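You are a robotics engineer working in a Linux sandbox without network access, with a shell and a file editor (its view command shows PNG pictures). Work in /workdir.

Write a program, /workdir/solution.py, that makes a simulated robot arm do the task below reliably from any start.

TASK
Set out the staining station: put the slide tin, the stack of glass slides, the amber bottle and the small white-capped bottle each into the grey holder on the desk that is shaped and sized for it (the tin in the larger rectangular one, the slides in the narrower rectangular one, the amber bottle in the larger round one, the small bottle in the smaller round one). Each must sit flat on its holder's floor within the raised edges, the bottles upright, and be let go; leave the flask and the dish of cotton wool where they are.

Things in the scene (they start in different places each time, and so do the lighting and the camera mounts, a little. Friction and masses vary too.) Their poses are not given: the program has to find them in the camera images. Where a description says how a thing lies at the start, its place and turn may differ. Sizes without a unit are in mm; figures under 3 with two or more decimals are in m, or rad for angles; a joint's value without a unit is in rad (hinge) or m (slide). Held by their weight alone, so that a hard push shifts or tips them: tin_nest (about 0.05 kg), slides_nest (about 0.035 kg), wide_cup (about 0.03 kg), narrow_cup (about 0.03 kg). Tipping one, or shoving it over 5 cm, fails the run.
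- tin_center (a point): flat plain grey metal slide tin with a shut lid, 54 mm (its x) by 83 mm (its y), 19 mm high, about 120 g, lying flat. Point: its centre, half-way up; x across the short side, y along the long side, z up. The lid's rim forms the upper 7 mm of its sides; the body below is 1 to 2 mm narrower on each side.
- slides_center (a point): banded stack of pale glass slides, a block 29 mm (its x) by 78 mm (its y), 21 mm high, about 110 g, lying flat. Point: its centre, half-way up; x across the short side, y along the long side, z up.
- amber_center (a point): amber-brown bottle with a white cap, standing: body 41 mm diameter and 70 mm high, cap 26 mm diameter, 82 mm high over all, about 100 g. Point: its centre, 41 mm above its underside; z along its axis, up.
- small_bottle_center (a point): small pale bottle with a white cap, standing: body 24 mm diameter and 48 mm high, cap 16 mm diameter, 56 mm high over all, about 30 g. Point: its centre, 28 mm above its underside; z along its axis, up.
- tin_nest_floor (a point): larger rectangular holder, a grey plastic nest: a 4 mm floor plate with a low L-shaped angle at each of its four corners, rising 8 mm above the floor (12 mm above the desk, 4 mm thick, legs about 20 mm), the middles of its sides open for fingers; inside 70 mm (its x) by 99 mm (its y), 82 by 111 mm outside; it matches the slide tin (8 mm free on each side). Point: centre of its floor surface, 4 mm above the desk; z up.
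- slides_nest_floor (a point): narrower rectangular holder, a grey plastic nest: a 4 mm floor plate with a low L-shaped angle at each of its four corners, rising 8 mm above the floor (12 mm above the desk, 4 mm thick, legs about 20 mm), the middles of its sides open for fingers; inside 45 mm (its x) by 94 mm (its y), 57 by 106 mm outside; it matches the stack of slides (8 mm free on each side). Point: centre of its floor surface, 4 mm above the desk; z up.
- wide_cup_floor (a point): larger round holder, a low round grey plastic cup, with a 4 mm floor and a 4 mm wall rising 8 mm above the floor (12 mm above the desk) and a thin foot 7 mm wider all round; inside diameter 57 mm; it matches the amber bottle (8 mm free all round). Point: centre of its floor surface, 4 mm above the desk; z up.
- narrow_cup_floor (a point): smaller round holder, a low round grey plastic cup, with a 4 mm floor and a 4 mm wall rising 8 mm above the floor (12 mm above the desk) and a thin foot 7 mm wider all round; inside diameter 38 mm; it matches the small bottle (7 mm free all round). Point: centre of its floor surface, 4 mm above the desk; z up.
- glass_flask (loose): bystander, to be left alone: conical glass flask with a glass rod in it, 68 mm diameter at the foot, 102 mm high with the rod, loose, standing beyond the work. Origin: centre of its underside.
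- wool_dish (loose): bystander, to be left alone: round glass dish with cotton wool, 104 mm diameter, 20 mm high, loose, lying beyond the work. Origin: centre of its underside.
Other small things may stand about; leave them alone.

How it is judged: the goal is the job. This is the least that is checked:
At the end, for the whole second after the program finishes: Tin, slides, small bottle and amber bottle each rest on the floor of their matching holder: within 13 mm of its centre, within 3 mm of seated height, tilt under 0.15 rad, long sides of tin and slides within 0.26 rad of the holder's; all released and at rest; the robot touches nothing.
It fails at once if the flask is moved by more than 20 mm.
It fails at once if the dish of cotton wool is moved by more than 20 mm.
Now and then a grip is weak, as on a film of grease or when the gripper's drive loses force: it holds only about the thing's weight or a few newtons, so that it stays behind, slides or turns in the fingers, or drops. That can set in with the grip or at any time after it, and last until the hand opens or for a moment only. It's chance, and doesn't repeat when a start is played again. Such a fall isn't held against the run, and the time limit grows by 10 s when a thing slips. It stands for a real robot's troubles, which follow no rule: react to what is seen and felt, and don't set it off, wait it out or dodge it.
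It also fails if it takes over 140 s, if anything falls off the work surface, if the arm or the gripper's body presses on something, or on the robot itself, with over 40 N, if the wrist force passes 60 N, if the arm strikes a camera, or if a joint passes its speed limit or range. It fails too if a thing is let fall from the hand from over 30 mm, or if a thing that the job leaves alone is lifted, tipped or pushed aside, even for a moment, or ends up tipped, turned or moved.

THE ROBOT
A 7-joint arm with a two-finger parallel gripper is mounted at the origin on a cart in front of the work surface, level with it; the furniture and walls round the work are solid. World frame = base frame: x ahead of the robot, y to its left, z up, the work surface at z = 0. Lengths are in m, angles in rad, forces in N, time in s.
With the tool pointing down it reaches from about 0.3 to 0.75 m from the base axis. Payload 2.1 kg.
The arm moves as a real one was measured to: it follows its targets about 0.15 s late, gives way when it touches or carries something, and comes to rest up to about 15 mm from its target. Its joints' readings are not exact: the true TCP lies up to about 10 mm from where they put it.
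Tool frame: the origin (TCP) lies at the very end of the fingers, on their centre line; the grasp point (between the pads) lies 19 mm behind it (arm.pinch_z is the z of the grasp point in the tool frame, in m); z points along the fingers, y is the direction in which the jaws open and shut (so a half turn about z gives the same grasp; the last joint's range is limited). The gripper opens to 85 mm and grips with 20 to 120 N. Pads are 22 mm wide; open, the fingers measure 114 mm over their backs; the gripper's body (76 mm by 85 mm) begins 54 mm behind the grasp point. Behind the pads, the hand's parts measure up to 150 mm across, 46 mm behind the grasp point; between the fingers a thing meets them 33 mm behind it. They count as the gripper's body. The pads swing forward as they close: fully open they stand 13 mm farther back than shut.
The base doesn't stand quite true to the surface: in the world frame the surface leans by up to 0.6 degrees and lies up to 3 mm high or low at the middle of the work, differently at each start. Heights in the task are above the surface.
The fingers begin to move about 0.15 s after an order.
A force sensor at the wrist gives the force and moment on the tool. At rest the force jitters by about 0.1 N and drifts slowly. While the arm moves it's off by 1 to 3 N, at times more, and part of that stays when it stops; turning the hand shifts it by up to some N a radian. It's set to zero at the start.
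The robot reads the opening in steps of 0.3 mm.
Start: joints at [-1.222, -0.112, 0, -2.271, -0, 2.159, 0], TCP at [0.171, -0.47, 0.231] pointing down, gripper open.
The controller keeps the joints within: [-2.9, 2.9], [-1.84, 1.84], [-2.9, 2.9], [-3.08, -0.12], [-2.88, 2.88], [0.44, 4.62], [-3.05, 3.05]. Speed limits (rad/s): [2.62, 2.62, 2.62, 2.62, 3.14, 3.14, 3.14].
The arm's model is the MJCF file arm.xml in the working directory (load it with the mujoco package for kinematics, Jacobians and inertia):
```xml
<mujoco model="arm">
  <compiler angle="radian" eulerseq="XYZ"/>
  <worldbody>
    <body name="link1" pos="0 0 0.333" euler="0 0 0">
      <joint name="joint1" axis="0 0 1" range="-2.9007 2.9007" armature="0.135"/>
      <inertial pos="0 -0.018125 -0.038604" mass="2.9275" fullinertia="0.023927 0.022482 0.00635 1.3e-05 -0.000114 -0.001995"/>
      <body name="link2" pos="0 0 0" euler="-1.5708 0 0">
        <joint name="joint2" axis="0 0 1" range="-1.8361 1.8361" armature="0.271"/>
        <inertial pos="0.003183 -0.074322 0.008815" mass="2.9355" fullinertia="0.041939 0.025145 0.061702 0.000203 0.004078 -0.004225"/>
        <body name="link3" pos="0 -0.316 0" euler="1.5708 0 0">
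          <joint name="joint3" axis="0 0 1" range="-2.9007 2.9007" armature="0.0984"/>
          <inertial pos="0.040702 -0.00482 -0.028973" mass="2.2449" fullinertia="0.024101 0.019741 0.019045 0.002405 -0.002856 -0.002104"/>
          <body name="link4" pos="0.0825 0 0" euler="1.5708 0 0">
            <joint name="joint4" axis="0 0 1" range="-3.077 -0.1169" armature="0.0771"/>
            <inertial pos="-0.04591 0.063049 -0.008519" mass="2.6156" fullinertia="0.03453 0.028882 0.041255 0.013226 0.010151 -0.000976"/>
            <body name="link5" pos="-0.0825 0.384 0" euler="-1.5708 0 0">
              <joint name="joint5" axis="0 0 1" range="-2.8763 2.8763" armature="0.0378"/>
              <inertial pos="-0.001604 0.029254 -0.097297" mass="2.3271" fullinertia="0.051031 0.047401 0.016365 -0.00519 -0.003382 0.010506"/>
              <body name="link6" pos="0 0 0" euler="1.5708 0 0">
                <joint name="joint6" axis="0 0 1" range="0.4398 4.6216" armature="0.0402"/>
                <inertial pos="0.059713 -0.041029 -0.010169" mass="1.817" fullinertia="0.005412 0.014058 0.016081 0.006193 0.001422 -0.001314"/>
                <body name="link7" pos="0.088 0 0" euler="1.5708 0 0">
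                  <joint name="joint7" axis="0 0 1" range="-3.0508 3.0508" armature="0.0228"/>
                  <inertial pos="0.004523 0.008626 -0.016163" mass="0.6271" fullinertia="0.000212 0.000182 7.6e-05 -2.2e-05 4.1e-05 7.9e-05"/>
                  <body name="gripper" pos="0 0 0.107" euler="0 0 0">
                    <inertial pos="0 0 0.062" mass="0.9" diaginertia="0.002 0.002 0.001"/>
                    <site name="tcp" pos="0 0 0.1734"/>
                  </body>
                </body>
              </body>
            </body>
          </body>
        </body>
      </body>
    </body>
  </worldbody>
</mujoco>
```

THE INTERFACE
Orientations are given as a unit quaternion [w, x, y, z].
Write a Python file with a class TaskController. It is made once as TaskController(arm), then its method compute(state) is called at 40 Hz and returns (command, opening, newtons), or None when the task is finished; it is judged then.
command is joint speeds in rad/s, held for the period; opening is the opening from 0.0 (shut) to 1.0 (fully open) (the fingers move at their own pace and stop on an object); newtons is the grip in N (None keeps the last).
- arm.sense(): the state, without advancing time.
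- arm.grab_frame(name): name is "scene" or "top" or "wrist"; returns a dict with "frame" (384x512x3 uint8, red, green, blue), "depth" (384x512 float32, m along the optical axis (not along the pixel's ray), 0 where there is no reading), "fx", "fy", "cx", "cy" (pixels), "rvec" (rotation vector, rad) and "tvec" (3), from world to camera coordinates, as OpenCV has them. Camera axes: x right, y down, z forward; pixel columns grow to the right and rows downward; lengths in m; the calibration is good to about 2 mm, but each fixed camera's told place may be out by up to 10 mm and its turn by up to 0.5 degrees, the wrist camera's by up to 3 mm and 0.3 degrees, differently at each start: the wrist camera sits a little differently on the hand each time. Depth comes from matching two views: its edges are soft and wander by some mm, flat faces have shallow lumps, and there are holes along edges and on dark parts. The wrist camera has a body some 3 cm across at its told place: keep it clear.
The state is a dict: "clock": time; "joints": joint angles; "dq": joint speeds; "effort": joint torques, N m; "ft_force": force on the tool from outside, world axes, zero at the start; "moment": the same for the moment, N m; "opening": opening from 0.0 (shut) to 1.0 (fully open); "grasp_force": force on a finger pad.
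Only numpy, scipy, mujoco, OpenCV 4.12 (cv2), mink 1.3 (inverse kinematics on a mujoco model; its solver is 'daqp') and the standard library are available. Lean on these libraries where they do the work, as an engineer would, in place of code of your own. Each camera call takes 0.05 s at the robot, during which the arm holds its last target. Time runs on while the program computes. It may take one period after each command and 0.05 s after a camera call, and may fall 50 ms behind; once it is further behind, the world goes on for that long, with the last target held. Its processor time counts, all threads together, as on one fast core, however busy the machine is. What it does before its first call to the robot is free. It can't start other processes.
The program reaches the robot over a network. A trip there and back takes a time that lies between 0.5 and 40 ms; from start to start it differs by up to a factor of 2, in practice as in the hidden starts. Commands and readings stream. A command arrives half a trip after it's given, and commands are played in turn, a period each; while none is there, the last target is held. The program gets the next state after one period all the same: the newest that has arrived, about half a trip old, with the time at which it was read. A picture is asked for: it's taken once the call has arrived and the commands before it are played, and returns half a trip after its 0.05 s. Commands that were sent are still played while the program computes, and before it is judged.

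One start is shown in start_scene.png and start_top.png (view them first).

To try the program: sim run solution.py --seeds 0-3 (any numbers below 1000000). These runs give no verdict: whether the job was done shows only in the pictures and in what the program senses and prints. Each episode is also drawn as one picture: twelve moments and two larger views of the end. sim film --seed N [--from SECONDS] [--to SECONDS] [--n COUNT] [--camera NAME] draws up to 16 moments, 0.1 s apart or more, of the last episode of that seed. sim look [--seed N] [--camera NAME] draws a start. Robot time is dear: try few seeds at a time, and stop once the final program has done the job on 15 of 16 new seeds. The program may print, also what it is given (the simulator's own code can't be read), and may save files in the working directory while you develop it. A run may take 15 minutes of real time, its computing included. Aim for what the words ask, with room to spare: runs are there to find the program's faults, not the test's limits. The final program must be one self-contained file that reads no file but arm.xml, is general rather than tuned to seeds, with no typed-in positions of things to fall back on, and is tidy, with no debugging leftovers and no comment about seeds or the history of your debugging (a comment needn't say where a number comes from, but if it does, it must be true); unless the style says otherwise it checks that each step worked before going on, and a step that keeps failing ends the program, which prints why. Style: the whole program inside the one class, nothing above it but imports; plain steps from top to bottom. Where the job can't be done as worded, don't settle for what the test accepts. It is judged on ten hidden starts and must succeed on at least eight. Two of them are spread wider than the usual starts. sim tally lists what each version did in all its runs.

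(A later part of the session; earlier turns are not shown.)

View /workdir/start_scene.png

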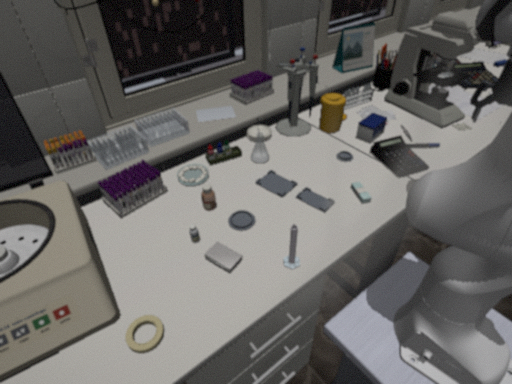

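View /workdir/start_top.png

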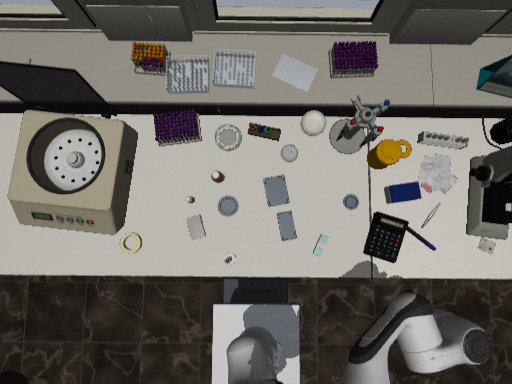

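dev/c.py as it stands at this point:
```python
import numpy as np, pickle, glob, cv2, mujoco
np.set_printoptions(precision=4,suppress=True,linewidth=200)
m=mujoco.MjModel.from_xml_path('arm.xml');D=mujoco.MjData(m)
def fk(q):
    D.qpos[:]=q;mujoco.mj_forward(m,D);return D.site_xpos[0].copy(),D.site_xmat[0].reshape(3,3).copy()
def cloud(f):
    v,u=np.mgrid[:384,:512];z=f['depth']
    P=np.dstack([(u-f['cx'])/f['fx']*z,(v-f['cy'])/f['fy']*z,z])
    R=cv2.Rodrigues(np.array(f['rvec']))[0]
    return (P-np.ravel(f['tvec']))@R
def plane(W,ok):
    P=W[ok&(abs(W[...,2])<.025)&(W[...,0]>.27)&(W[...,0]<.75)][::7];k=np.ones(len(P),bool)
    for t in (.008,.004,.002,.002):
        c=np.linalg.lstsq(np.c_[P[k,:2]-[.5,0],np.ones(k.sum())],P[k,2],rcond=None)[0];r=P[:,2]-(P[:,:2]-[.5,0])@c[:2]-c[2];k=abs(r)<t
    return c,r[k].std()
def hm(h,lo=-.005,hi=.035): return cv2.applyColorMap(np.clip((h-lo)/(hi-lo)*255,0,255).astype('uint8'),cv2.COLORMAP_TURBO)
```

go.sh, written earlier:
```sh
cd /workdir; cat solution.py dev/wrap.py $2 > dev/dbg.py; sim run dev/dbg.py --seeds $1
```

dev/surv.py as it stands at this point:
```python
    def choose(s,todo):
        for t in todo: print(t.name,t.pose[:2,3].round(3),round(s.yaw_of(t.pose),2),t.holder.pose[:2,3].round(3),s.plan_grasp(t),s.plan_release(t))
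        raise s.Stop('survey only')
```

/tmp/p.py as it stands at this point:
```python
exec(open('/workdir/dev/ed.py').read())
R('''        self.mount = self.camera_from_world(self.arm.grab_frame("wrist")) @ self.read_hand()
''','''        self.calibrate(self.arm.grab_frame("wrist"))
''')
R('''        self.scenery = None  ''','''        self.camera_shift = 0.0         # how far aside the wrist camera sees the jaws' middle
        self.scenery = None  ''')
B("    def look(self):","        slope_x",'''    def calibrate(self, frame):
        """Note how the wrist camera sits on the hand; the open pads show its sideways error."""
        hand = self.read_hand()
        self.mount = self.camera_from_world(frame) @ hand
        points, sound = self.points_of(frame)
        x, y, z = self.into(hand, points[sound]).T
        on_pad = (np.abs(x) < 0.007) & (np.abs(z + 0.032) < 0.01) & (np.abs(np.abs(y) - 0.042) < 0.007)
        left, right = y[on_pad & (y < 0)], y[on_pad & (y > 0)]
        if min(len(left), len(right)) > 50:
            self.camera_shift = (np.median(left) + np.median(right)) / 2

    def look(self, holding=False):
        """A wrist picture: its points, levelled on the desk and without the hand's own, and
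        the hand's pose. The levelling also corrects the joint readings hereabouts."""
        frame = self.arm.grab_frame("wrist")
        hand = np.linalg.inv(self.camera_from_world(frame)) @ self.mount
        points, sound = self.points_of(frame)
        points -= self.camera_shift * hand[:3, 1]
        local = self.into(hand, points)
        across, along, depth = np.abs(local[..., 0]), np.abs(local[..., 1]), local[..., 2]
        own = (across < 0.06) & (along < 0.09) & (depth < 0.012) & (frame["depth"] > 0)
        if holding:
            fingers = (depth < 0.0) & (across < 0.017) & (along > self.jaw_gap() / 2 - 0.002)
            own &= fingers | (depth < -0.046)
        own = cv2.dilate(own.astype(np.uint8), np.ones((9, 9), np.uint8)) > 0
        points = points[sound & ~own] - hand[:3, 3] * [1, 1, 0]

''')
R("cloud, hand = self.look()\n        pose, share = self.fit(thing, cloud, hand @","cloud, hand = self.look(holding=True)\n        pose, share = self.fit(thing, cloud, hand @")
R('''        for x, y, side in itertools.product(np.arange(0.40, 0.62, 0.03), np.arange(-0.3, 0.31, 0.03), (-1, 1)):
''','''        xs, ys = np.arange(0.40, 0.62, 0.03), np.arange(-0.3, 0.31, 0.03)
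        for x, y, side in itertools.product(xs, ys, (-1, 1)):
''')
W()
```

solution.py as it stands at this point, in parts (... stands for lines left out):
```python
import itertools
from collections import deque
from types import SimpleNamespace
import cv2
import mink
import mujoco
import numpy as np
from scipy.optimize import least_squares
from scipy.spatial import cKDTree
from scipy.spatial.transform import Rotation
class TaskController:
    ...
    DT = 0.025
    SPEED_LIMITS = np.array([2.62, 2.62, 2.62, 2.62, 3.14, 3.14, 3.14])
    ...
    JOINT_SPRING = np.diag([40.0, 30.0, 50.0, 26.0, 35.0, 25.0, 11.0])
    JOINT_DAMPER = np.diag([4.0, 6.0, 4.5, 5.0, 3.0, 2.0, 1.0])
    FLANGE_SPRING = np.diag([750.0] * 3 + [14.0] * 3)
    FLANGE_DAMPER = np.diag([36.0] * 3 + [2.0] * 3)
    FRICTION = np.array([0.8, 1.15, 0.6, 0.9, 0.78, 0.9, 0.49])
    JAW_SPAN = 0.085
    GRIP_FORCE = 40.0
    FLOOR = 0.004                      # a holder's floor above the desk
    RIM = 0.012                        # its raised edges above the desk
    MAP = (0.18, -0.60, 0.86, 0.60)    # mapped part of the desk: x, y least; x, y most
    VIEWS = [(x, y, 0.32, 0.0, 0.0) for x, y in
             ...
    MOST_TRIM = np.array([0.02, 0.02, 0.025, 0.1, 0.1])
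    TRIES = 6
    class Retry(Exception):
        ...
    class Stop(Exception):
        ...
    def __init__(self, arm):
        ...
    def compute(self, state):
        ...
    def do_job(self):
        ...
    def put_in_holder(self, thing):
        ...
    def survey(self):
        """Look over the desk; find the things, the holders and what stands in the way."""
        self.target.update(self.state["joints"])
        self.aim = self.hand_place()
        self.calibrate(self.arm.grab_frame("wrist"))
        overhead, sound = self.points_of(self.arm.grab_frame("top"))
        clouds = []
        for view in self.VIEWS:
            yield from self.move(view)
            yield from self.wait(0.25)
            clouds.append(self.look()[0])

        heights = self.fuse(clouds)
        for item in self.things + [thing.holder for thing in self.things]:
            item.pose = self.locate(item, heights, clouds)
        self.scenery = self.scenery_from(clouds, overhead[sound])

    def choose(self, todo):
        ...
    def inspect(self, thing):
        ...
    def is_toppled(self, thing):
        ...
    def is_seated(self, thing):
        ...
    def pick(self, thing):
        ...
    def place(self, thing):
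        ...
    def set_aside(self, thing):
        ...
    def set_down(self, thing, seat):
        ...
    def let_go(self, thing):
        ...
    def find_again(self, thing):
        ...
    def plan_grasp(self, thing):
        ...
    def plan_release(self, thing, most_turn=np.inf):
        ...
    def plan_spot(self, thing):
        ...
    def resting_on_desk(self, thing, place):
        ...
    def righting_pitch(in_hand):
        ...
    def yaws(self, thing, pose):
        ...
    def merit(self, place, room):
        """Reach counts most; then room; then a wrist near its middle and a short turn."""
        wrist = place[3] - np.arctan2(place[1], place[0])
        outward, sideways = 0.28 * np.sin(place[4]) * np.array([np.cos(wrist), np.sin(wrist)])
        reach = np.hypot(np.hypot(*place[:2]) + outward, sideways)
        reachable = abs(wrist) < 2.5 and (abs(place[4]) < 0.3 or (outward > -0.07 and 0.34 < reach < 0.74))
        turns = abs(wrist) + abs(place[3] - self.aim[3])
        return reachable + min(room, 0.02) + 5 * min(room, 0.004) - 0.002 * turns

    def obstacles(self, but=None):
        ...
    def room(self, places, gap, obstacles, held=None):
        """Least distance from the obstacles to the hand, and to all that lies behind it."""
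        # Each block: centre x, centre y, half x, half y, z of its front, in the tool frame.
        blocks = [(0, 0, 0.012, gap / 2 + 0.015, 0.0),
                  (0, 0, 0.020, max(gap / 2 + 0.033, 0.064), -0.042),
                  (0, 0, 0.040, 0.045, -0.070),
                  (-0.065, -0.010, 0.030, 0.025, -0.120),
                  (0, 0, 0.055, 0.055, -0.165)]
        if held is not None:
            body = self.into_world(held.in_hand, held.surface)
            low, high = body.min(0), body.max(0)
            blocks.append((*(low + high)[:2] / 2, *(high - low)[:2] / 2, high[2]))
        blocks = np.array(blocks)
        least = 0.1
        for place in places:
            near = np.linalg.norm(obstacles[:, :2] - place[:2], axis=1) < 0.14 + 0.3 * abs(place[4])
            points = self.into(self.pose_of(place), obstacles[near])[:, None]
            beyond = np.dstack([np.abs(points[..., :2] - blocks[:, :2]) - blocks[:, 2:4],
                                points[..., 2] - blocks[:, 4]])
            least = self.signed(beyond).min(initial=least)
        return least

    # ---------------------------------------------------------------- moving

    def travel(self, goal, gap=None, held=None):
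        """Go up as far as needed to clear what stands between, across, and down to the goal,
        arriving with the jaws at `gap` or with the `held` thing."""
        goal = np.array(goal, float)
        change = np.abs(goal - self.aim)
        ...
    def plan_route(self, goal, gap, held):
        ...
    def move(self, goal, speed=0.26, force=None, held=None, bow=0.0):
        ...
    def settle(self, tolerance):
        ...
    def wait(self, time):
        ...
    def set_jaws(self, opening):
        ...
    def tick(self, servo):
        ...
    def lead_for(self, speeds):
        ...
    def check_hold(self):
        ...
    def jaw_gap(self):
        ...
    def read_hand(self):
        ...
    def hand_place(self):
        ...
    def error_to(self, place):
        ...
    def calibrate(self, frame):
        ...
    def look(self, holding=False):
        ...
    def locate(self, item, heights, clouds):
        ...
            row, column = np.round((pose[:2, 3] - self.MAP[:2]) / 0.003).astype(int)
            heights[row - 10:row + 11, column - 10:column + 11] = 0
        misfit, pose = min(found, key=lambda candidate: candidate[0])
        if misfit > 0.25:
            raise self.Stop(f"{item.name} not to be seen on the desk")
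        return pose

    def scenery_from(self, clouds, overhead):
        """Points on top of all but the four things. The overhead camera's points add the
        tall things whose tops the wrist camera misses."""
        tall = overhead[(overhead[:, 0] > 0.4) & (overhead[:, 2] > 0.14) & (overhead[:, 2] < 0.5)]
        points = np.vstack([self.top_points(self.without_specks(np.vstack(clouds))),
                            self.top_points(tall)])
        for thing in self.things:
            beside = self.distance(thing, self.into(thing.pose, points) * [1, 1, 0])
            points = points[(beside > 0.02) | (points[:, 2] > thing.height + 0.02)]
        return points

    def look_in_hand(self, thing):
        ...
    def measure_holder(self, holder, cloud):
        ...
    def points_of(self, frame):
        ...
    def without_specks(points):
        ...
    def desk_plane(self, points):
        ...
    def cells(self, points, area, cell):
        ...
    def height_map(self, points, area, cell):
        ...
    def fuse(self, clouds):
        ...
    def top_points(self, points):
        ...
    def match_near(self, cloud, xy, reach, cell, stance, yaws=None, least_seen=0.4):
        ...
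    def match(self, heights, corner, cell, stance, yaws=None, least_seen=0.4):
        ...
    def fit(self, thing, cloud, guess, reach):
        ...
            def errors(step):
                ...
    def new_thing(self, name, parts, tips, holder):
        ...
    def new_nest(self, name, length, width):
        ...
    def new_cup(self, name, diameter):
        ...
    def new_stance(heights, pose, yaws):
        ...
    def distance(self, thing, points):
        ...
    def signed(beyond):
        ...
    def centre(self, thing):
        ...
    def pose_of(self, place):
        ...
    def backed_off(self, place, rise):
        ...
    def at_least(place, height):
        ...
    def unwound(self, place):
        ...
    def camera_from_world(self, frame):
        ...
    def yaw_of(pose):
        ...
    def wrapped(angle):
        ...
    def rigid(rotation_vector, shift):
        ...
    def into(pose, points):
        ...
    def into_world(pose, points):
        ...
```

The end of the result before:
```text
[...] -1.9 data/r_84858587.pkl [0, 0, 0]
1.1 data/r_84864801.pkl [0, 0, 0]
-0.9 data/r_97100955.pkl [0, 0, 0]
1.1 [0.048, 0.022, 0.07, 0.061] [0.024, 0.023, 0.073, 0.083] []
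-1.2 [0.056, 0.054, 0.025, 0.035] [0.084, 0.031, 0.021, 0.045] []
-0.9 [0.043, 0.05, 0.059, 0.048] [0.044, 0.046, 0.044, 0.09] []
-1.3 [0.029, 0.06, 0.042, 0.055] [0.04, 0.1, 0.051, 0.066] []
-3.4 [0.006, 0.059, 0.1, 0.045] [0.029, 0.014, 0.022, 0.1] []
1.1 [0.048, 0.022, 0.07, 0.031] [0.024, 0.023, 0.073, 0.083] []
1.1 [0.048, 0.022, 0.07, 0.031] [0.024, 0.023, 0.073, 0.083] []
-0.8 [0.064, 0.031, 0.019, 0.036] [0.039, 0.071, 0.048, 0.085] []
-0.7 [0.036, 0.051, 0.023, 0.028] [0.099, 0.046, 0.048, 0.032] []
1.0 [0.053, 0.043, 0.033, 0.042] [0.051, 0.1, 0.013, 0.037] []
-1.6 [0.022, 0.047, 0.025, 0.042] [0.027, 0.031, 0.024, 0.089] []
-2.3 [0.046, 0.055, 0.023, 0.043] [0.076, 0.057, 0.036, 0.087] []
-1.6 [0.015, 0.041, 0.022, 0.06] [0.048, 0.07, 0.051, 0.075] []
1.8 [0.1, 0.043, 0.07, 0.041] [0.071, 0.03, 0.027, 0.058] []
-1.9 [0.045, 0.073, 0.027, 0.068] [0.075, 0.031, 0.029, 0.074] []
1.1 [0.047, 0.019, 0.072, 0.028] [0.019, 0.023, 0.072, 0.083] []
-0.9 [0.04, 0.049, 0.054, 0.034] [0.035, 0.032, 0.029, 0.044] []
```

```bash
cd /workdir; rm data/r_* data/s*; cat > dev/surv.py <<'E'
    def choose(s,todo):
        out=[]
        while todo:
            t=super().choose(todo); todo=[x for x in todo if x is not t]
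            out.append('%s(%.2f,%.2f)>(%.2f,%.2f) %d/%d'%(t.name[:3],*t.pose[:2,3],*t.holder.pose[:2,3],s.plan_grasp(t)[2]*1e3,s.plan_release(t)[1]*1e3))
            t.pose=t.holder.pose@s.rigid([0,0,0],[0,0,.004])
        print(*out, 'mf',np.round(s.mf,2)); raise s.Stop('survey only')
    mf=[]
    def locate(s,it,h,cl):
        p=super().locate(it,h,cl); s.mf=s.mf+[min(s.match_near(c,p[:2,3],.012,.002,it.stances[0],[s.yaw_of(p)],least_seen=.6)[1] for c in cl)]; return p
E
bash dev/go.sh 200-223 dev/surv.py | grep -v -E "drawn|peaks|printed|survey only" | paste - - - | sed 's/ran (.*computed)//'
```

```text
seed 200: 	    tag 45685497	    tin(0.59,0.23)>(0.64,-0.24) 16/27 sli(0.45,-0.23)>(0.57,-0.33) 67/29 sma(0.47,0.15)>(0.68,-0.07) 49/40 amb(0.57,0.13)>(0.51,0.34) 100/66 mf [0.02 0.02 0.02 0.01 0.08 0.08 0.06 0.04]
seed 201: 	    tag 45691281	    tin(0.43,0.20)>(0.58,-0.17) 57/61 sli(0.57,-0.37)>(0.55,0.31) 36/100 sma(0.64,-0.30)>(0.61,-0.00) 26/35 amb(0.38,-0.23)>(0.54,0.07) 100/48 mf [0.01 0.03 0.02 0.01 0.05 0.06 0.06 0.05]
seed 202: 	    tag 45696948	    tin(0.49,-0.19)>(0.42,0.31) 100/62 sli(0.55,0.29)>(0.50,0.13) 34/37 sma(0.52,-0.34)>(0.55,0.05) 54/29 amb(0.67,-0.12)>(0.65,-0.30) 44/25 mf [0.01 0.03 0.02 0.03 0.04 0.04 0.05 0.05]
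seed 203: 	    tag 45700434	    tin(0.39,-0.33)>(0.68,-0.24) 28/8 sli(0.57,-0.18)>(0.63,-0.01) 21/43 sma(0.51,-0.26)>(0.45,0.02) 97/100 amb(0.38,0.26)>(0.53,0.23) 100/100 mf [0.03 0.03 0.01 0.01 0.07 0.06 0.04 0.04]
seed 204: 	    tag 47505833	    tin(0.64,-0.08)>(0.56,0.06) 58/38 sli(0.69,0.21)>(0.57,0.30) 12/40 sma(0.55,-0.28)>(0.43,-0.33) 67/30 amb(0.41,-0.21)>(0.58,0.18) 42/49 mf [0.02 0.03 0.02 0.01 0.07 0.05 0.04 0.05]
seed 205: 	    tag 47605542	    tin(0.42,0.19)>(0.59,0.04) 39/51 sli(0.55,-0.37)>(0.37,-0.28) 59/69 sma(0.53,0.17)>(0.49,-0.04) 43/29 amb(0.71,0.07)>(0.67,-0.15) 25/23 mf [0.01 0.03 0.02 0.02 0.07 0.06 0.05 0.05]
seed 206: 	    tag 47663599	    tin(0.49,0.12)>(0.45,-0.20) 35/27 sli(0.54,0.34)>(0.41,-0.31) 69/34 sma(0.55,0.00)>(0.57,-0.19) 52/53 amb(0.66,0.01)>(0.59,0.20) 42/100 mf [0.02 0.04 0.02 0.01 0.06 0.04 0.05 0.05]
seed 207: 	    tag 47732144	    tin(0.49,0.14)>(0.56,-0.11) 38/48 sli(0.40,0.36)>(0.57,0.26) 25/100 sma(0.56,-0.34)>(0.53,0.02) 78/51 amb(0.67,0.06)>(0.68,-0.25) 67/11 mf [0.01 0.02 0.03 0.02 0.05 0.05 0.04 0.07]
seed 208: 	    tag 49430848	    tin(0.64,0.00)>(0.48,0.09) 30/73 sli(0.63,0.30)>(0.68,-0.20) 35/9 sma(0.41,-0.19)>(0.54,0.24) 45/68 amb(0.50,-0.26)>(0.54,-0.16) 32/71 mf [0.01 0.02 0.02 0.01 0.05 0.09 0.05 0.05]
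seed 209: 	    tag 49543030	    tin(0.46,-0.15)>(0.40,0.29) 49/74 sli(0.65,-0.20)>(0.58,0.19) 23/57 sma(0.59,-0.12)>(0.64,0.30) 100/49 amb(0.44,0.01)>(0.50,-0.31) 52/91 mf [0.01 0.03 0.02 0.01 0.05 0.05 0.08 0.05]
seed 210: 	    tag 49778386	    sli(0.44,0.14)>(0.57,-0.38) 49/52 sma(0.53,-0.14)>(0.57,0.30) 23/39 tin(0.47,0.27)>(0.56,-0.22) 38/55 amb(0.45,-0.30)>(0.69,0.14) 42/55 mf [0.02 0.02 0.02 0.01 0.09 0.06 0.06 0.06]
seed 211: 	    tag 49808420	    tin(0.59,0.06)>(0.63,-0.26) 47/29 sli(0.47,0.13)>(0.46,-0.10) 24/100 sma(0.51,0.28)>(0.53,0.19) 24/100 amb(0.44,-0.29)>(0.63,-0.15) 85/46 mf [0.01 0.03 0.02 0.02 0.08 0.05 0.06 0.06]
seed 212: 	    tag 51465788	    tin(0.59,-0.00)>(0.67,-0.24) 21/8 sli(0.45,-0.01)>(0.59,0.13) 100/100 sma(0.63,-0.34)>(0.47,-0.23) 18/100 amb(0.41,0.20)>(0.65,0.30) 69/75 mf [0.01 0.02 0.03 0.01 0.1  0.11 0.05 0.06]
seed 213: 	    tag 51494285	    tin(0.64,0.28)>(0.57,-0.13) 72/43 sli(0.45,0.12)>(0.61,0.01) 62/52 sma(0.38,0.38)>(0.36,-0.23) 25/88 amb(0.50,-0.25)>(0.45,-0.02) 37/64 mf [0.01 0.02 0.02 0.   0.06 0.07 0.05 0.04]
seed 214: 	    tag 51913961	    tin(0.41,0.13)>(0.61,-0.30) 48/50 sli(0.46,-0.02)>(0.64,-0.12) 42/7 sma(0.53,0.30)>(0.53,-0.19) 22/41 amb(0.58,0.23)>(0.54,0.08) 79/65 mf [0.01 0.03 0.02 0.01 0.06 0.06 0.05 0.05]
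seed 215: 	    tag 52003448	    tin(0.47,-0.27)>(0.61,-0.28) 51/58 sli(0.45,0.30)>(0.67,-0.04) 28/49 sma(0.55,0.27)>(0.70,0.19) 74/30 amb(0.50,-0.08)>(0.50,0.11) 96/100 mf [0.02 0.03 0.03 0.01 0.04 0.05 0.05 0.05]
seed 216: 	    tag 53507085	    tin(0.65,-0.32)>(0.48,-0.22) 7/65 sli(0.52,0.39)>(0.43,0.20) 20/50 sma(0.41,-0.35)>(0.54,0.11) 31/51 amb(0.53,0.28)>(0.62,-0.02) 43/91 mf [0.01 0.02 0.03 0.01 0.06 0.05 0.05 0.06]
seed 217: 	    tag 53643587	    tin(0.50,0.05)>(0.42,-0.19) 57/67 sli(0.70,0.07)>(0.65,0.28) 14/74 sma(0.52,0.24)>(0.56,-0.08) 54/87 amb(0.44,-0.38)>(0.59,-0.27) 23/100 mf [0.02 0.02 0.03 0.01 0.05 0.06 0.05 0.06]
seed 218: 	    tag 53823745	    tin(0.56,0.40)>(0.46,0.15) 5/84 sli(0.58,-0.37)>(0.61,0.09) 34/79 sma(0.64,0.29)>(0.44,-0.19) 80/53 amb(0.55,-0.23)>(0.54,-0.07) 70/24 mf [0.01 0.03 0.02 0.01 0.09 0.05 0.05 0.05]
seed 219: 	    tag 53936667	    tin(0.39,-0.33)>(0.64,0.09) 67/59 sli(0.52,-0.25)>(0.42,-0.17) 66/57 sma(0.65,0.24)>(0.54,0.17) 60/35 amb(0.41,0.37)>(0.54,-0.09) 25/66 mf [0.02 0.05 0.02 0.01 0.05 0.08 0.05 0.05]
seed 220: 	    tag 55523925	    sli(0.58,0.23)>(0.71,-0.17) 100/46 sma(0.59,0.00)>(0.42,0.35) 22/48 amb(0.58,-0.28)>(0.43,-0.03) 23/100 tin(0.53,-0.35)>(0.45,-0.21) 41/100 mf [0.02 0.04 0.01 0.01 0.07 0.07 0.05 0.05]
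seed 221: 	    tag 55822611	    tin(0.70,0.01)>(0.52,0.17) 24/47 sli(0.55,0.06)>(0.67,-0.09) 34/48 sma(0.62,-0.26)>(0.47,-0.02) 42/100 amb(0.62,0.30)>(0.47,-0.21) 61/100 mf [0.02 0.04 0.02 0.01 0.06 0.08 0.04 0.04]
seed 222: 	    tag 55937490	    tin(0.58,-0.18)>(0.66,0.26) 40/62 sli(0.54,-0.32)>(0.49,0.31) 71/47 sma(0.67,-0.24)>(0.53,0.20) 26/53 amb(0.44,-0.18)>(0.53,0.06) 100/67 mf [0.02 0.02 0.03 0.01 0.06 0.07 0.05 0.06]
seed 223: 	    tag 56123227	    tin(0.59,0.05)>(0.46,-0.14) 39/50 sli(0.68,-0.05)>(0.62,-0.22) 68/60 sma(0.50,-0.26)>(0.64,0.30) 36/81 amb(0.51,0.12)>(0.51,0.36) 100/54 mf [0.01 0.02 0.02 0.01 0.05 0.1  0.07 0.05]
24 run
```

```bash
cd /workdir; cat > /tmp/p.py <<'E'
exec(open('/workdir/dev/ed.py').read())
R('''                  (0, 0, 0.020, max(gap / 2 + 0.033, 0.064), -0.042),
''','''                  (0, 0, 0.020, max(gap / 2 + 0.033, 0.054), -0.042),
                  (0, 0, 0.020, 0.068, -0.070),
''')
W()
E
python /tmp/p.py; cat > dev/t.py <<'E'
import sys,time;sys.path.insert(0,'.')
from c import *
from solution import TaskController as T
class A:
    def grab_frame(s,n): return s.f
a=A();t=T(a)
def L(f): a.f=f;t.state=f['st'];return t.look()
for tag in '53823745 53507085 45700434 51465788 49430848 51913961 47505833'.split():
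    fr,_,t.scenery=pickle.load(open(f'data/r_{tag}.pkl','rb'))
    t.state=fr[0]['st'];t.calibrate(fr[0]);cl=[L(f)[0] for f in fr[2:8]];H=t.fuse(cl);t.aim=np.zeros(5)
    for it in t.things+[x.holder for x in t.things]: it.pose=t.locate(it,H,cl)
    for th in t.things[:2]:
        g,gap,r=t.plan_grasp(th);p,r2=t.plan_release(th)
        for pl,gp,rr in ((g,gap,r),(p,th.width+.018,r2)):
            if rr<.013:
                o=t.obstacles(th);o=o[(np.linalg.norm(o[:,:2]-pl[:2],axis=1)<.12)&(o[:,2]>.016)];d=[t.room([pl],gp,x[None]) for x in o];x=o[np.argmin(d)]
                print(tag,th.name,pl,gp,round(rr,4),'obst',x,'tool',t.into(t.pose_of(pl),x))
E
python dev/t.py; sim run solution.py --seeds 218,216,212,105
```

```text
53823745 tin [0.564  0.396  0.001  2.3562 0.    ] 0.082 0.0059 obst [0.6    0.468  0.1506] tool [ 0.0255  0.0764 -0.1496]
53507085 tin [ 0.645 -0.321  0.001 -1.309  0.   ] 0.082 0.0076 obst [ 0.72   -0.36    0.2569] tool [ 0.0571 -0.0624 -0.2559]
45700434 tin [ 0.678  -0.237   0.005  -0.1745 -0.    ] 0.072 0.0086 obst [ 0.688  -0.16    0.0468] tool [-0.0035 -0.0776 -0.0418]
51465788 tin [ 0.672  -0.243   0.005   0.0873 -0.    ] 0.072 0.0085 obst [ 0.74   -0.292   0.2617] tool [ 0.0635  0.0547 -0.2567]
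51913961 slides [ 0.639  -0.123   0.007  -0.3491 -0.    ] 0.0452 0.0123 obst [ 0.644  -0.04    0.0805] tool [-0.0237 -0.0797 -0.0735]
47505833 slides [0.693 0.21  0.003 1.309 0.   ] 0.0552 0.0086 obst [0.772  0.212  0.0702] tool [ 0.0224  0.0758 -0.0672]
seed 218: ran (68.05 s, 2.77 s of it while the program computed)
  peaks (forces smoothed over 0.04 s; joint_speed as a share of its limit): {'wrist_N': 7.04, 'joint_speed': 0.57}
  printed:
    26.2 s: tin seen seated in its holder
    41.6 s: slides seen seated in its holder
    54.9 s: small bottle seen seated in its holder
    65.9 s: amber bottle seen seated in its holder
    The staining station is set out.
seed 216: ran (67.24 s, 3.12 s of it while the program computed)
  peaks (forces smoothed over 0.04 s; joint_speed as a share of its limit): {'wrist_N': 7.07, 'joint_speed': 0.6}
  printed:
    24.0 s: tin seen seated in its holder
    38.7 s: slides seen seated in its holder
    52.8 s: small bottle seen seated in its holder
    65.1 s: amber bottle seen seated in its holder
    The staining station is set out.
seed 212: stopped at 26.25 s: the arm or the gripper's body pressed on something with over 40 N (gripper body/arm wrist3 on pipette_stand_c28) (26.25 s, 3.08 s of it while the program computed)
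  peaks (forces smoothed over 0.04 s; joint_speed as a share of its limit): {'wrist_N': 40.55, 'joint_speed': 0.39}
  printed:
    15.8 s: tin to be tried again: it fell from the hand
seed 105: ran (63.8 s, 2.28 s of it while the program computed)
  peaks (forces smoothed over 0.04 s; joint_speed as a share of its limit): {'wrist_N': 6.85, 'joint_speed': 0.59}
  printed:
    23.4 s: tin seen seated in its holder
    36.6 s: slides seen seated in its holder
    49.2 s: small bottle seen seated in its holder
    61.6 s: amber bottle seen seated in its holder
    The staining station is set out.
seed 105 drawn, picture: /workdir/pics/film_63_105.png
seed 212 drawn, picture: /workdir/pics/film_63_212.png
seed 216 drawn, picture: /workdir/pics/film_63_216.png
seed 218 drawn, picture: /workdir/pics/film_63_218.png
4 run
```

```bash
cd /workdir; sim film --seed 212 --from 24.5 --to 26.25 --n 6 --camera top; sim film --seed 212 --from 24.5 --to 26.25 --n 6;  cat > dev/t.py <<'E'
from c import *
fr,_,sc=pickle.load(open('data/r_51465788.pkl','rb'))
im=np.zeros((900,900,3),'uint8')
for p in sc:
    u,v=int((-.1-p[1])*2500),int((.9-p[0])*2500)
    if u>0: im[v:v+10,u:u+10]=hm(np.array([[p[2]]]),0,.35)[0,0]
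cv2.circle(im,(int(.143*2500),int(.228*2500)),int(.055*2500),(255,255,255))
W=cloud(fr[1]);k=(W[...,0]>.6)&(W[...,0]<.87)&(W[...,1]<-.2)&(W[...,1]>-.46)
print(np.sort(W[k][:,2])[-50:])
r=np.argwhere(k);a,b=r.min(0),r.max(0);cv2.imwrite('pics/e.png',np.hstack([im,cv2.resize(fr[1]['frame'][a[0]-20:b[0]+10,a[1]-10:b[1]+20,::-1],(900,900),interpolation=cv2.INTER_CUBIC)]))
E
python dev/t.py
```

View /workdir/pics/film_63_212.png

View /workdir/pics/e.png

```text
picture: /workdir/pics/part_1_212.png
picture: /workdir/pics/part_2_212.png
[0.2859 0.2863 0.2866 0.2867 0.287  0.2871 0.2873 0.2876 0.2879 0.2894 0.2899 0.2904 0.2904 0.2906 0.2914 0.2918 0.292  0.2936 0.2938 0.2943 0.2947 0.2954 0.2956 0.2957 0.2957 0.2957 0.2961 0.2971
 0.2972 0.2974 0.2976 0.2979 0.298  0.2982 0.2988 0.2989 0.299  0.2992 0.2992 0.2993 0.3002 0.3007 0.3008 0.3009 0.3019 0.3019 0.3028 0.303  0.3039 0.3048]
```

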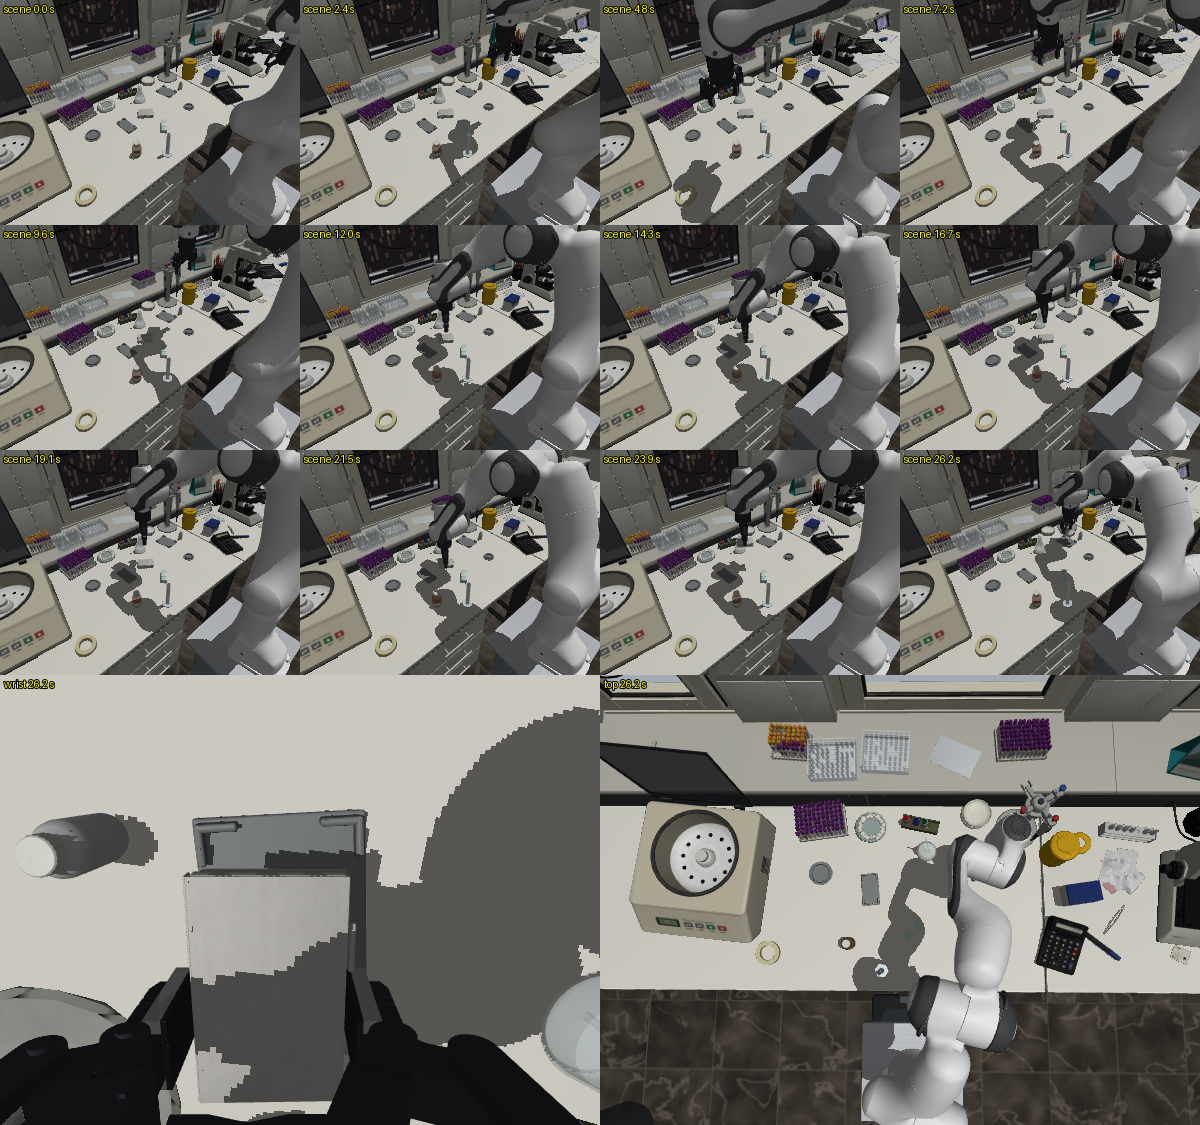

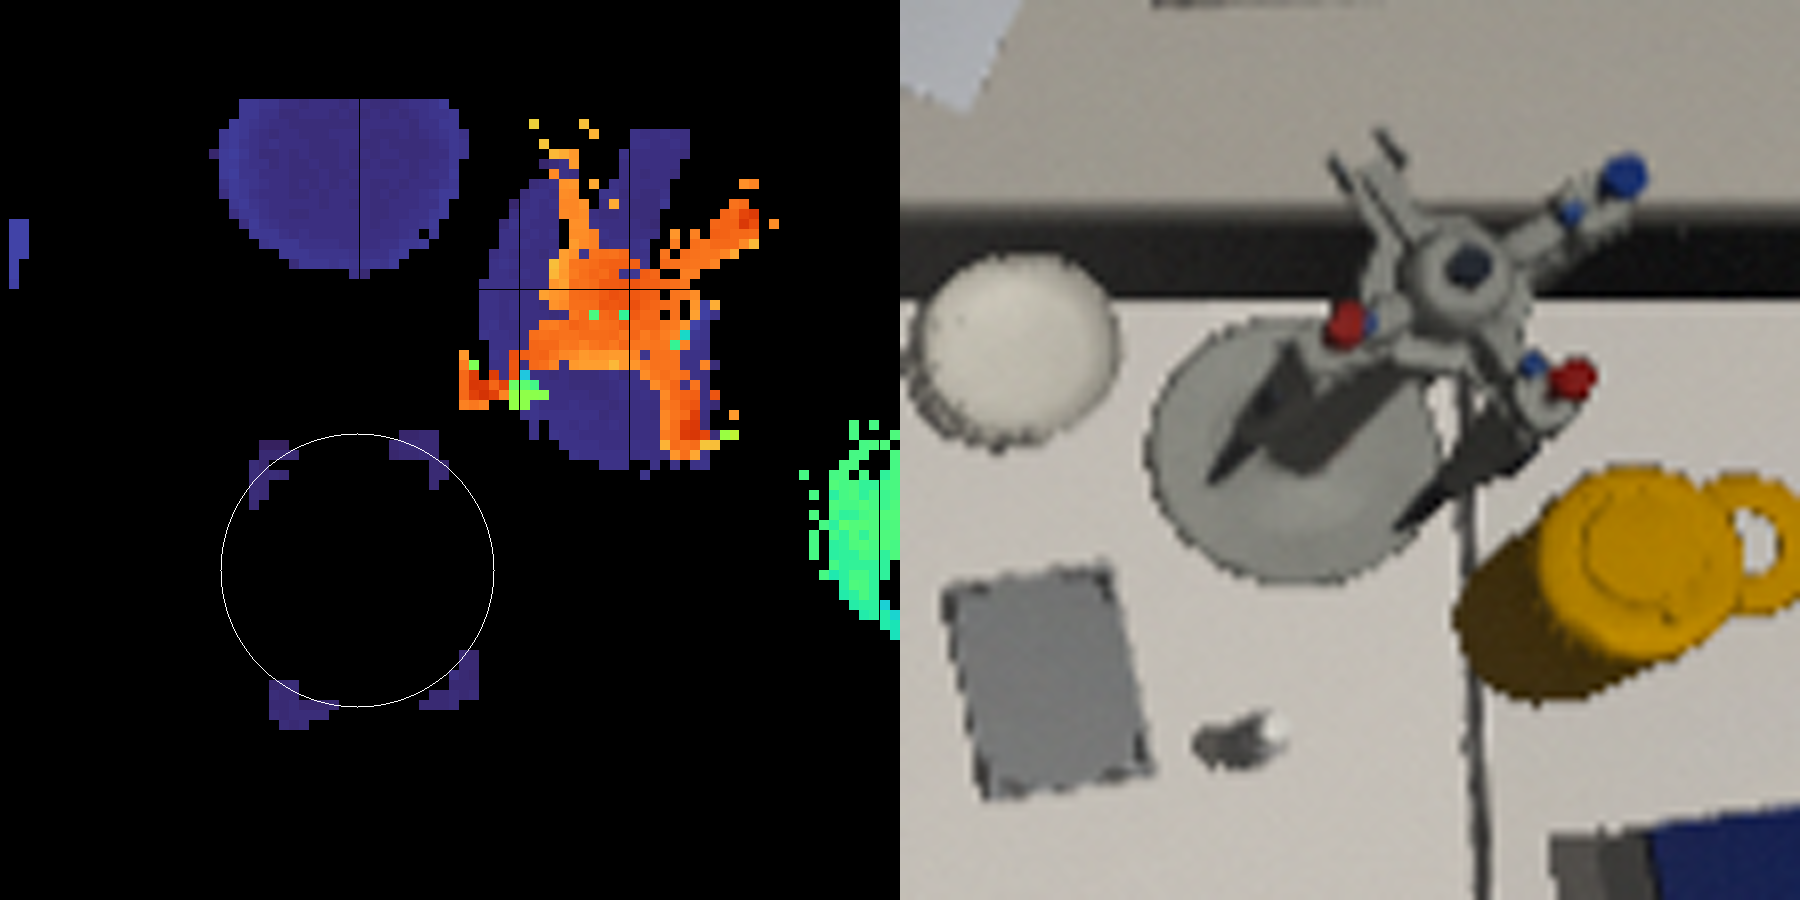

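```bash
cd /workdir; cat > dev/shape.py <<'E'
    def do_job(s):
        s.target.update(s.state['joints']); s.aim=s.hand_place()
        yield from s.move([.42,0,.3,-1.2,0])
        for yaw in (-2.4,-1.2,0,1.2,2.4):
            yield from s.move([.42,.12,.25,yaw+.28,0]); yield from s.wait(.4); s.arm.grab_frame('scene'); s.arm.grab_frame('top')
E
bash dev/go.sh 3 dev/shape.py | tee /tmp/o; cat > dev/t.py <<E
from c import *
fr=pickle.load(open('data/r_$(awk '/tag/{print $2}' /tmp/o).pkl','rb'))[0]
E
cat >> dev/t.py <<'E'
zs=[-.04,-.07,-.1,-.12,-.14,-.165,-.185,-.205,-.225,-.25,-.28,-.31,-.34]
ims=[np.zeros((400,400,3),'uint8') for _ in zs[1:]]
for n,f in enumerate(fr):
    if f['name']!='scene': continue
    z=f['depth'];k=np.ones((3,3),'uint8');ok=(z>0)&(cv2.dilate(z,k)-cv2.erode(z,k)<.012)
    p,R=fk(f['st']['joints']);P=(cloud(f)[ok]-p)@R
    for im,a,b in zip(ims,zs,zs[1:]):
        for x,y,_ in P[(P[:,2]<a)&(P[:,2]>b)]: cv2.circle(im,(int(200+x*1300),int(200+y*1300)),1,[(255,80,80),(80,255,80),(80,80,255),(255,255,80),(255,80,255)][n//2],-1)
for im,a,b in zip(ims,zs,zs[1:]):
    for r in (.05,.1): cv2.circle(im,(200,200),int(r*1300),(120,120,120))
    cv2.putText(im,f'{a}..{b} x right y down',(5,15),0,.5,(255,255,255))
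cv2.imwrite('pics/e.png',np.vstack([np.hstack(ims[i:i+4]) for i in (0,4,8)]))
E
python dev/t.py
```

View /workdir/pics/e.png

```text
seed 3: ran (12.29 s)
  peaks (forces smoothed over 0.04 s; joint_speed as a share of its limit): {'wrist_N': 1.29, 'joint_speed': 0.58}
  printed:
    tag 79763435
seed 3 drawn, picture: /workdir/pics/film_64_3.png
1 run
```

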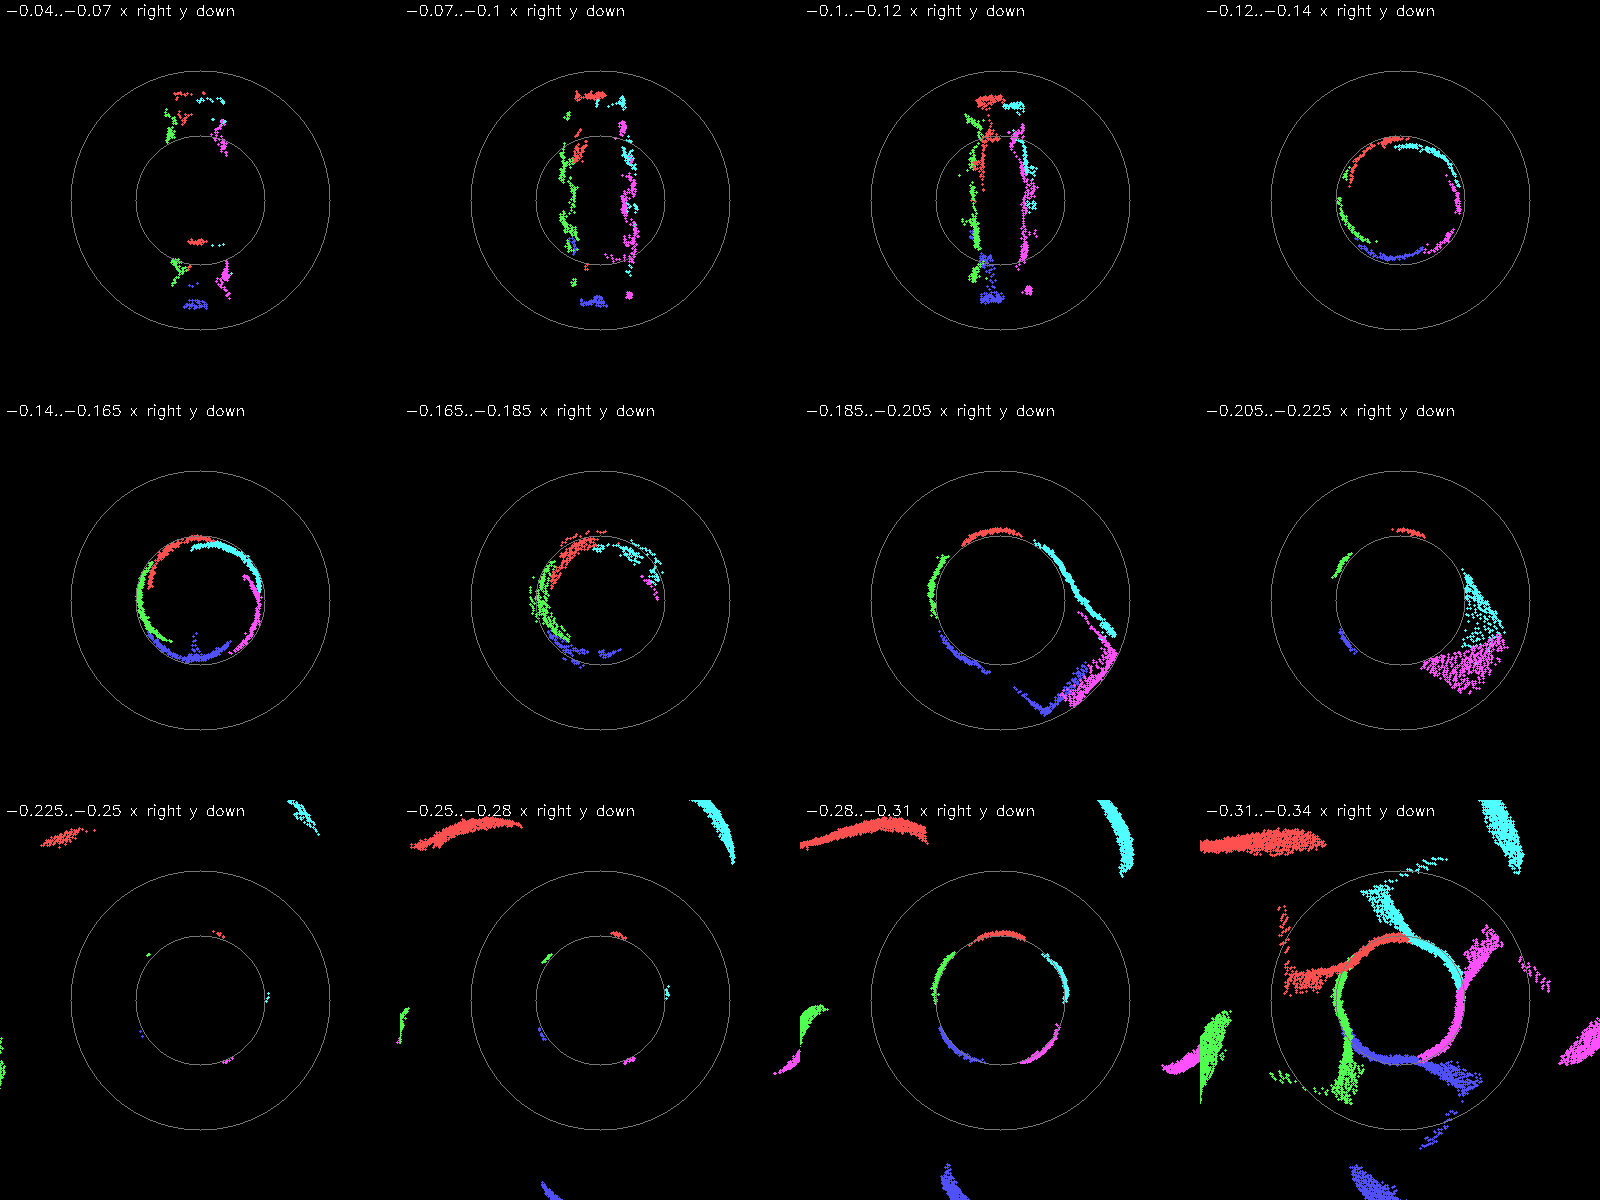

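```bash
cd /workdir; rm data/r_79763435.pkl; cat > /tmp/p.py <<'E'
exec(open('/workdir/dev/ed.py').read())
B("        # Each block: centre","    # ---------------------------------------------------------------- moving",'''        # Each block, in the tool frame: its turn about z; its centre's x and y and its half
        # sizes, along the turned axes; a radius added all round; the z of its front.
        blocks = [(0, 0, 0, 0.070, 0.095, 0, -0.225),                             # forearm's end
                  (np.pi / 4, 0.05, 0, 0.042, 0.033, 0, -0.175),                  # last link's bulge
                  (0, 0, 0, 0, 0, 0.048, -0.120),                                 # last link
                  (0, -0.072, -0.010, 0, 0, 0.025, -0.120),                       # camera
                  (0, 0, 0, 0.038, 0.043, 0, -0.070),                             # gripper's body
                  (0, 0, 0, 0.020, 0.068, 0, -0.070),                             # knuckles
                  (0, 0, 0, 0.020, max(gap / 2 + 0.033, 0.054), 0, -0.042),       # links
                  (0, 0, 0, 0.012, gap / 2 + 0.015, 0, 0.0)]                      # fingers
        if held is not None:
            body = self.into_world(held.in_hand, held.surface)
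            low, high = body.min(0), body.max(0)
            blocks.append((0, *(low + high)[:2] / 2, *(high - low)[:2] / 2, 0, high[2]))
        blocks = np.array(blocks)
        least = 0.1
        for place in places:
            blocks[0, 0] = place[3] - np.arctan2(place[1], place[0])    # it turns with the arm
            within = np.where(obstacles[:, 2] > 0.18, 0.25, 0.14) + 0.3 * abs(place[4])
            near = np.linalg.norm(obstacles[:, :2] - place[:2], axis=1) < within
            x, y, z = self.into(self.pose_of(place), obstacles[near]).T[..., None]
            cos, sin = np.cos(blocks[:, 0]), np.sin(blocks[:, 0])
            flat = np.dstack([x * cos + y * sin, y * cos - x * sin]) - blocks[:, 1:3]
            beside = self.signed(np.abs(flat) - blocks[:, 3:5]) - blocks[:, 5]
            least = self.signed(np.dstack([beside, z - blocks[:, 6]])).min(initial=least)
        return least

''')
R("[(0, 0, 0, 0.070, 0.095, 0, -0.225),                             #","[(0, -0.09, -0.035, 0.040, 0.065, 0.030, -0.225),                #")
R("reachable = abs(wrist) < 2.5 and (abs(place[4]) < 0.3 or (outward > -0.07 and 0.34 < reach < 0.74))",
'''if abs(place[4]) < 0.3:
            reachable = abs(wrist) < 2.85
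        else:
            reachable = abs(wrist) < 2.5 and outward > -0.07 and 0.34 < reach < 0.74''')
R("min(room, 0.02) + 5 * min(room, 0.004) - 0.002 * turns","min(room, 0.025) + 4 * min(room, 0.01) - 0.002 * turns")
R('''        overhead, sound = self.points_of(self.arm.grab_frame("top"))
''','''        overhead, _ = self.points_of(self.arm.grab_frame("top"))
''')
R("self.scenery_from(clouds, overhead[sound])","self.scenery_from(clouds, self.lined_up(overhead.reshape(-1, 3), heights))")
R('''    def scenery_from(''','''    def lined_up(self, overhead, heights):
        """The overhead camera's points, shifted to where the wrist camera's map has them."""
        margin = 12
        theirs = self.height_map(overhead, self.MAP, 0.003)
        maps = [cv2.GaussianBlur(np.clip(np.nan_to_num(m), 0, 0.03).astype(np.float32), (0, 0), 1.5)
                for m in (theirs, heights)]
        inner = np.s_[margin:-margin, margin:-margin]
        mask = cv2.erode(np.isfinite(heights).astype(np.uint8), np.ones((7, 7), np.uint8))
        score = cv2.matchTemplate(maps[0], maps[1][inner], cv2.TM_CCOEFF_NORMED, mask=mask[inner])
        shift = (np.array(np.unravel_index(np.nanargmax(score), score.shape)) - margin) * 0.003
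        return overhead - [*shift, np.nanmedian(theirs - heights)]

    def scenery_from(''')
W()
E
python /tmp/p.py; cat > dev/t.py <<'E'
import sys,time;sys.path.insert(0,'.')
from c import *
from solution import TaskController as T
class A:
    def grab_frame(s,n): return s.f
a=A();t=T(a)
def L(f): a.f=f;t.state=f['st'];return t.look()
for fn in sorted(glob.glob('data/r_*')):
    fr,_,_=pickle.load(open(fn,'rb'))
    t.state=fr[0]['st'];t.calibrate(fr[0]);cl=[L(f)[0] for f in fr[2:8]];H=t.fuse(cl);t.aim=np.zeros(5)
    for it in t.things+[x.holder for x in t.things]: it.pose=t.locate(it,H,cl)
    o=t.points_of(fr[1])[0].reshape(-1,3);o2=t.lined_up(o,H);t.scenery=sc=t.scenery_from(cl,o2)
    k=(sc[:,2]>.27)&(sc[:,1]<0)&(sc[:,1]>-.45);out=[];todo=list(t.things)
    while todo:
        th=t.choose(todo);todo=[x for x in todo if x is not th];g,gap,r=t.plan_grasp(th);p,r2=t.plan_release(th)
        out.append('%s %d/%d'%(th.name[:3],r*1e3,r2*1e3)+''.join(' !%s'%x[[0,1,3]].round(2) for x,y in ((g,r),(p,r2)) if y<.015 or abs(x[3])>2));th.pose=th.holder.pose@t.rigid([0,0,0],[0,0,.004])
    print(fn[7:15],((o2-o)[0]*1e3).round(),'stand',sc[k].mean(0).round(3),*out)
E
python dev/t.py
```

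```text
45685497 [ 6. -3. -8.] stand [ 0.771 -0.353  0.28 ] tin 16/23 sli 68/29 sma 51/44 amb 100/62
45691281 [ -3. -15.   6.] stand [ 0.765 -0.361  0.28 ] tin 57/61 sli 38/100 sma 24/35 amb 100/48
45696948 [ 0. -9. -8.] stand [ 0.776 -0.356  0.281] tin 100/62 sli 35/40 sma 59/29 amb 46/36
45700434 [  3. -24.  -4.] stand [ 0.775 -0.361  0.281] tin 28/-6 ![ 0.68 -0.24 -0.17] sli 21/48 sma 93/100 amb 100/100
47505833 [-6. -6.  1.] stand [ 0.774 -0.36   0.282] tin 57/37 sli 13/41 ![0.69 0.2  1.31] sma 72/35 amb 42/50
47605542 [ -3. -12.  -4.] stand [ 0.768 -0.356  0.281] tin 40/51 sli 58/77 sma 43/29 amb 25/23
47663599 [ 3. -6.  7.] stand [ 0.773 -0.351  0.281] tin 35/27 sli 66/39 sma 54/53 amb 41/100
47732144 [ 12.  -6. -11.] stand [ 0.787 -0.359  0.281] tin 38/49 sli 27/100 sma 81/51 amb 67/26
49430848 [ 0. -9.  2.] stand [ 0.77  -0.355  0.282] tin 30/71 sli 36/12 ![ 0.68 -0.2   0.17] sma 48/73 amb 32/71
49543030 [ 6.  0. -3.] stand [ 0.777 -0.358  0.28 ] tin 49/74 sli 25/61 sma 100/49 amb 58/92
49778386 [ 6.  9. -0.] stand [ 0.783 -0.352  0.279] sli 52/52 sma 31/39 tin 40/58 amb 45/55
49808420 [ 0. -6.  8.] stand [ 0.768 -0.356  0.281] tin 47/21 sli 24/100 sma 26/100 amb 85/46
51465788 [ 3. -6. -2.] stand [ 0.779 -0.356  0.279] tin 27/16 ![ 0.67 -0.24 -3.05] sli 100/100 sma 27/100 amb 70/77
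51494285 [  6. -15.  -1.] stand [ 0.78  -0.363  0.281] tin 74/43 sli 58/58 sma 25/90 amb 37/61
51913961 [ 3. -6. -3.] stand [ 0.77  -0.363  0.28 ] tin 48/40 sli 44/12 ![ 0.64 -0.12 -0.35] sma 30/41 amb 79/67
52003448 [  6. -12.  -0.] stand [ 0.781 -0.357  0.28 ] tin 51/45 sli 30/40 sma 78/30 amb 96/100
53507085 [  3. -15.  -6.] stand [ 0.779 -0.349  0.28 ] tin 25/65 sli 18/52 sma 31/51 amb 43/91
53643587 [ -3. -24.   6.] stand [ 0.776 -0.356  0.281] tin 57/67 sli 15/76 sma 54/87 amb 32/72
53823745 [  9.  -6. -12.] stand [ 0.779 -0.355  0.28 ] tin 11/84 ![0.57 0.39 2.36] sli 30/80 sma 83/55 amb 70/24
53936667 [  0. -18.   7.] stand [ 0.769 -0.356  0.281] tin 69/59 sli 66/63 sma 62/35 amb 25/64
55523925 [ -6. -15.   5.] stand [ 0.771 -0.36   0.282] sli 100/50 sma 24/48 amb 28/100 tin 40/100
55822611 [  9. -15.  -3.] stand [ 0.772 -0.354  0.282] tin 24/47 sli 36/48 sma 34/100 amb 61/100
55937490 [ 0. -6.  5.] stand [ 0.777 -0.353  0.281] tin 40/65 sli 74/53 sma 38/53 amb 100/68
56123227 [ -3. -21.  -2.] stand [ 0.77  -0.356  0.28 ] tin 39/50 sli 70/43 sma 36/83 amb 100/50
```

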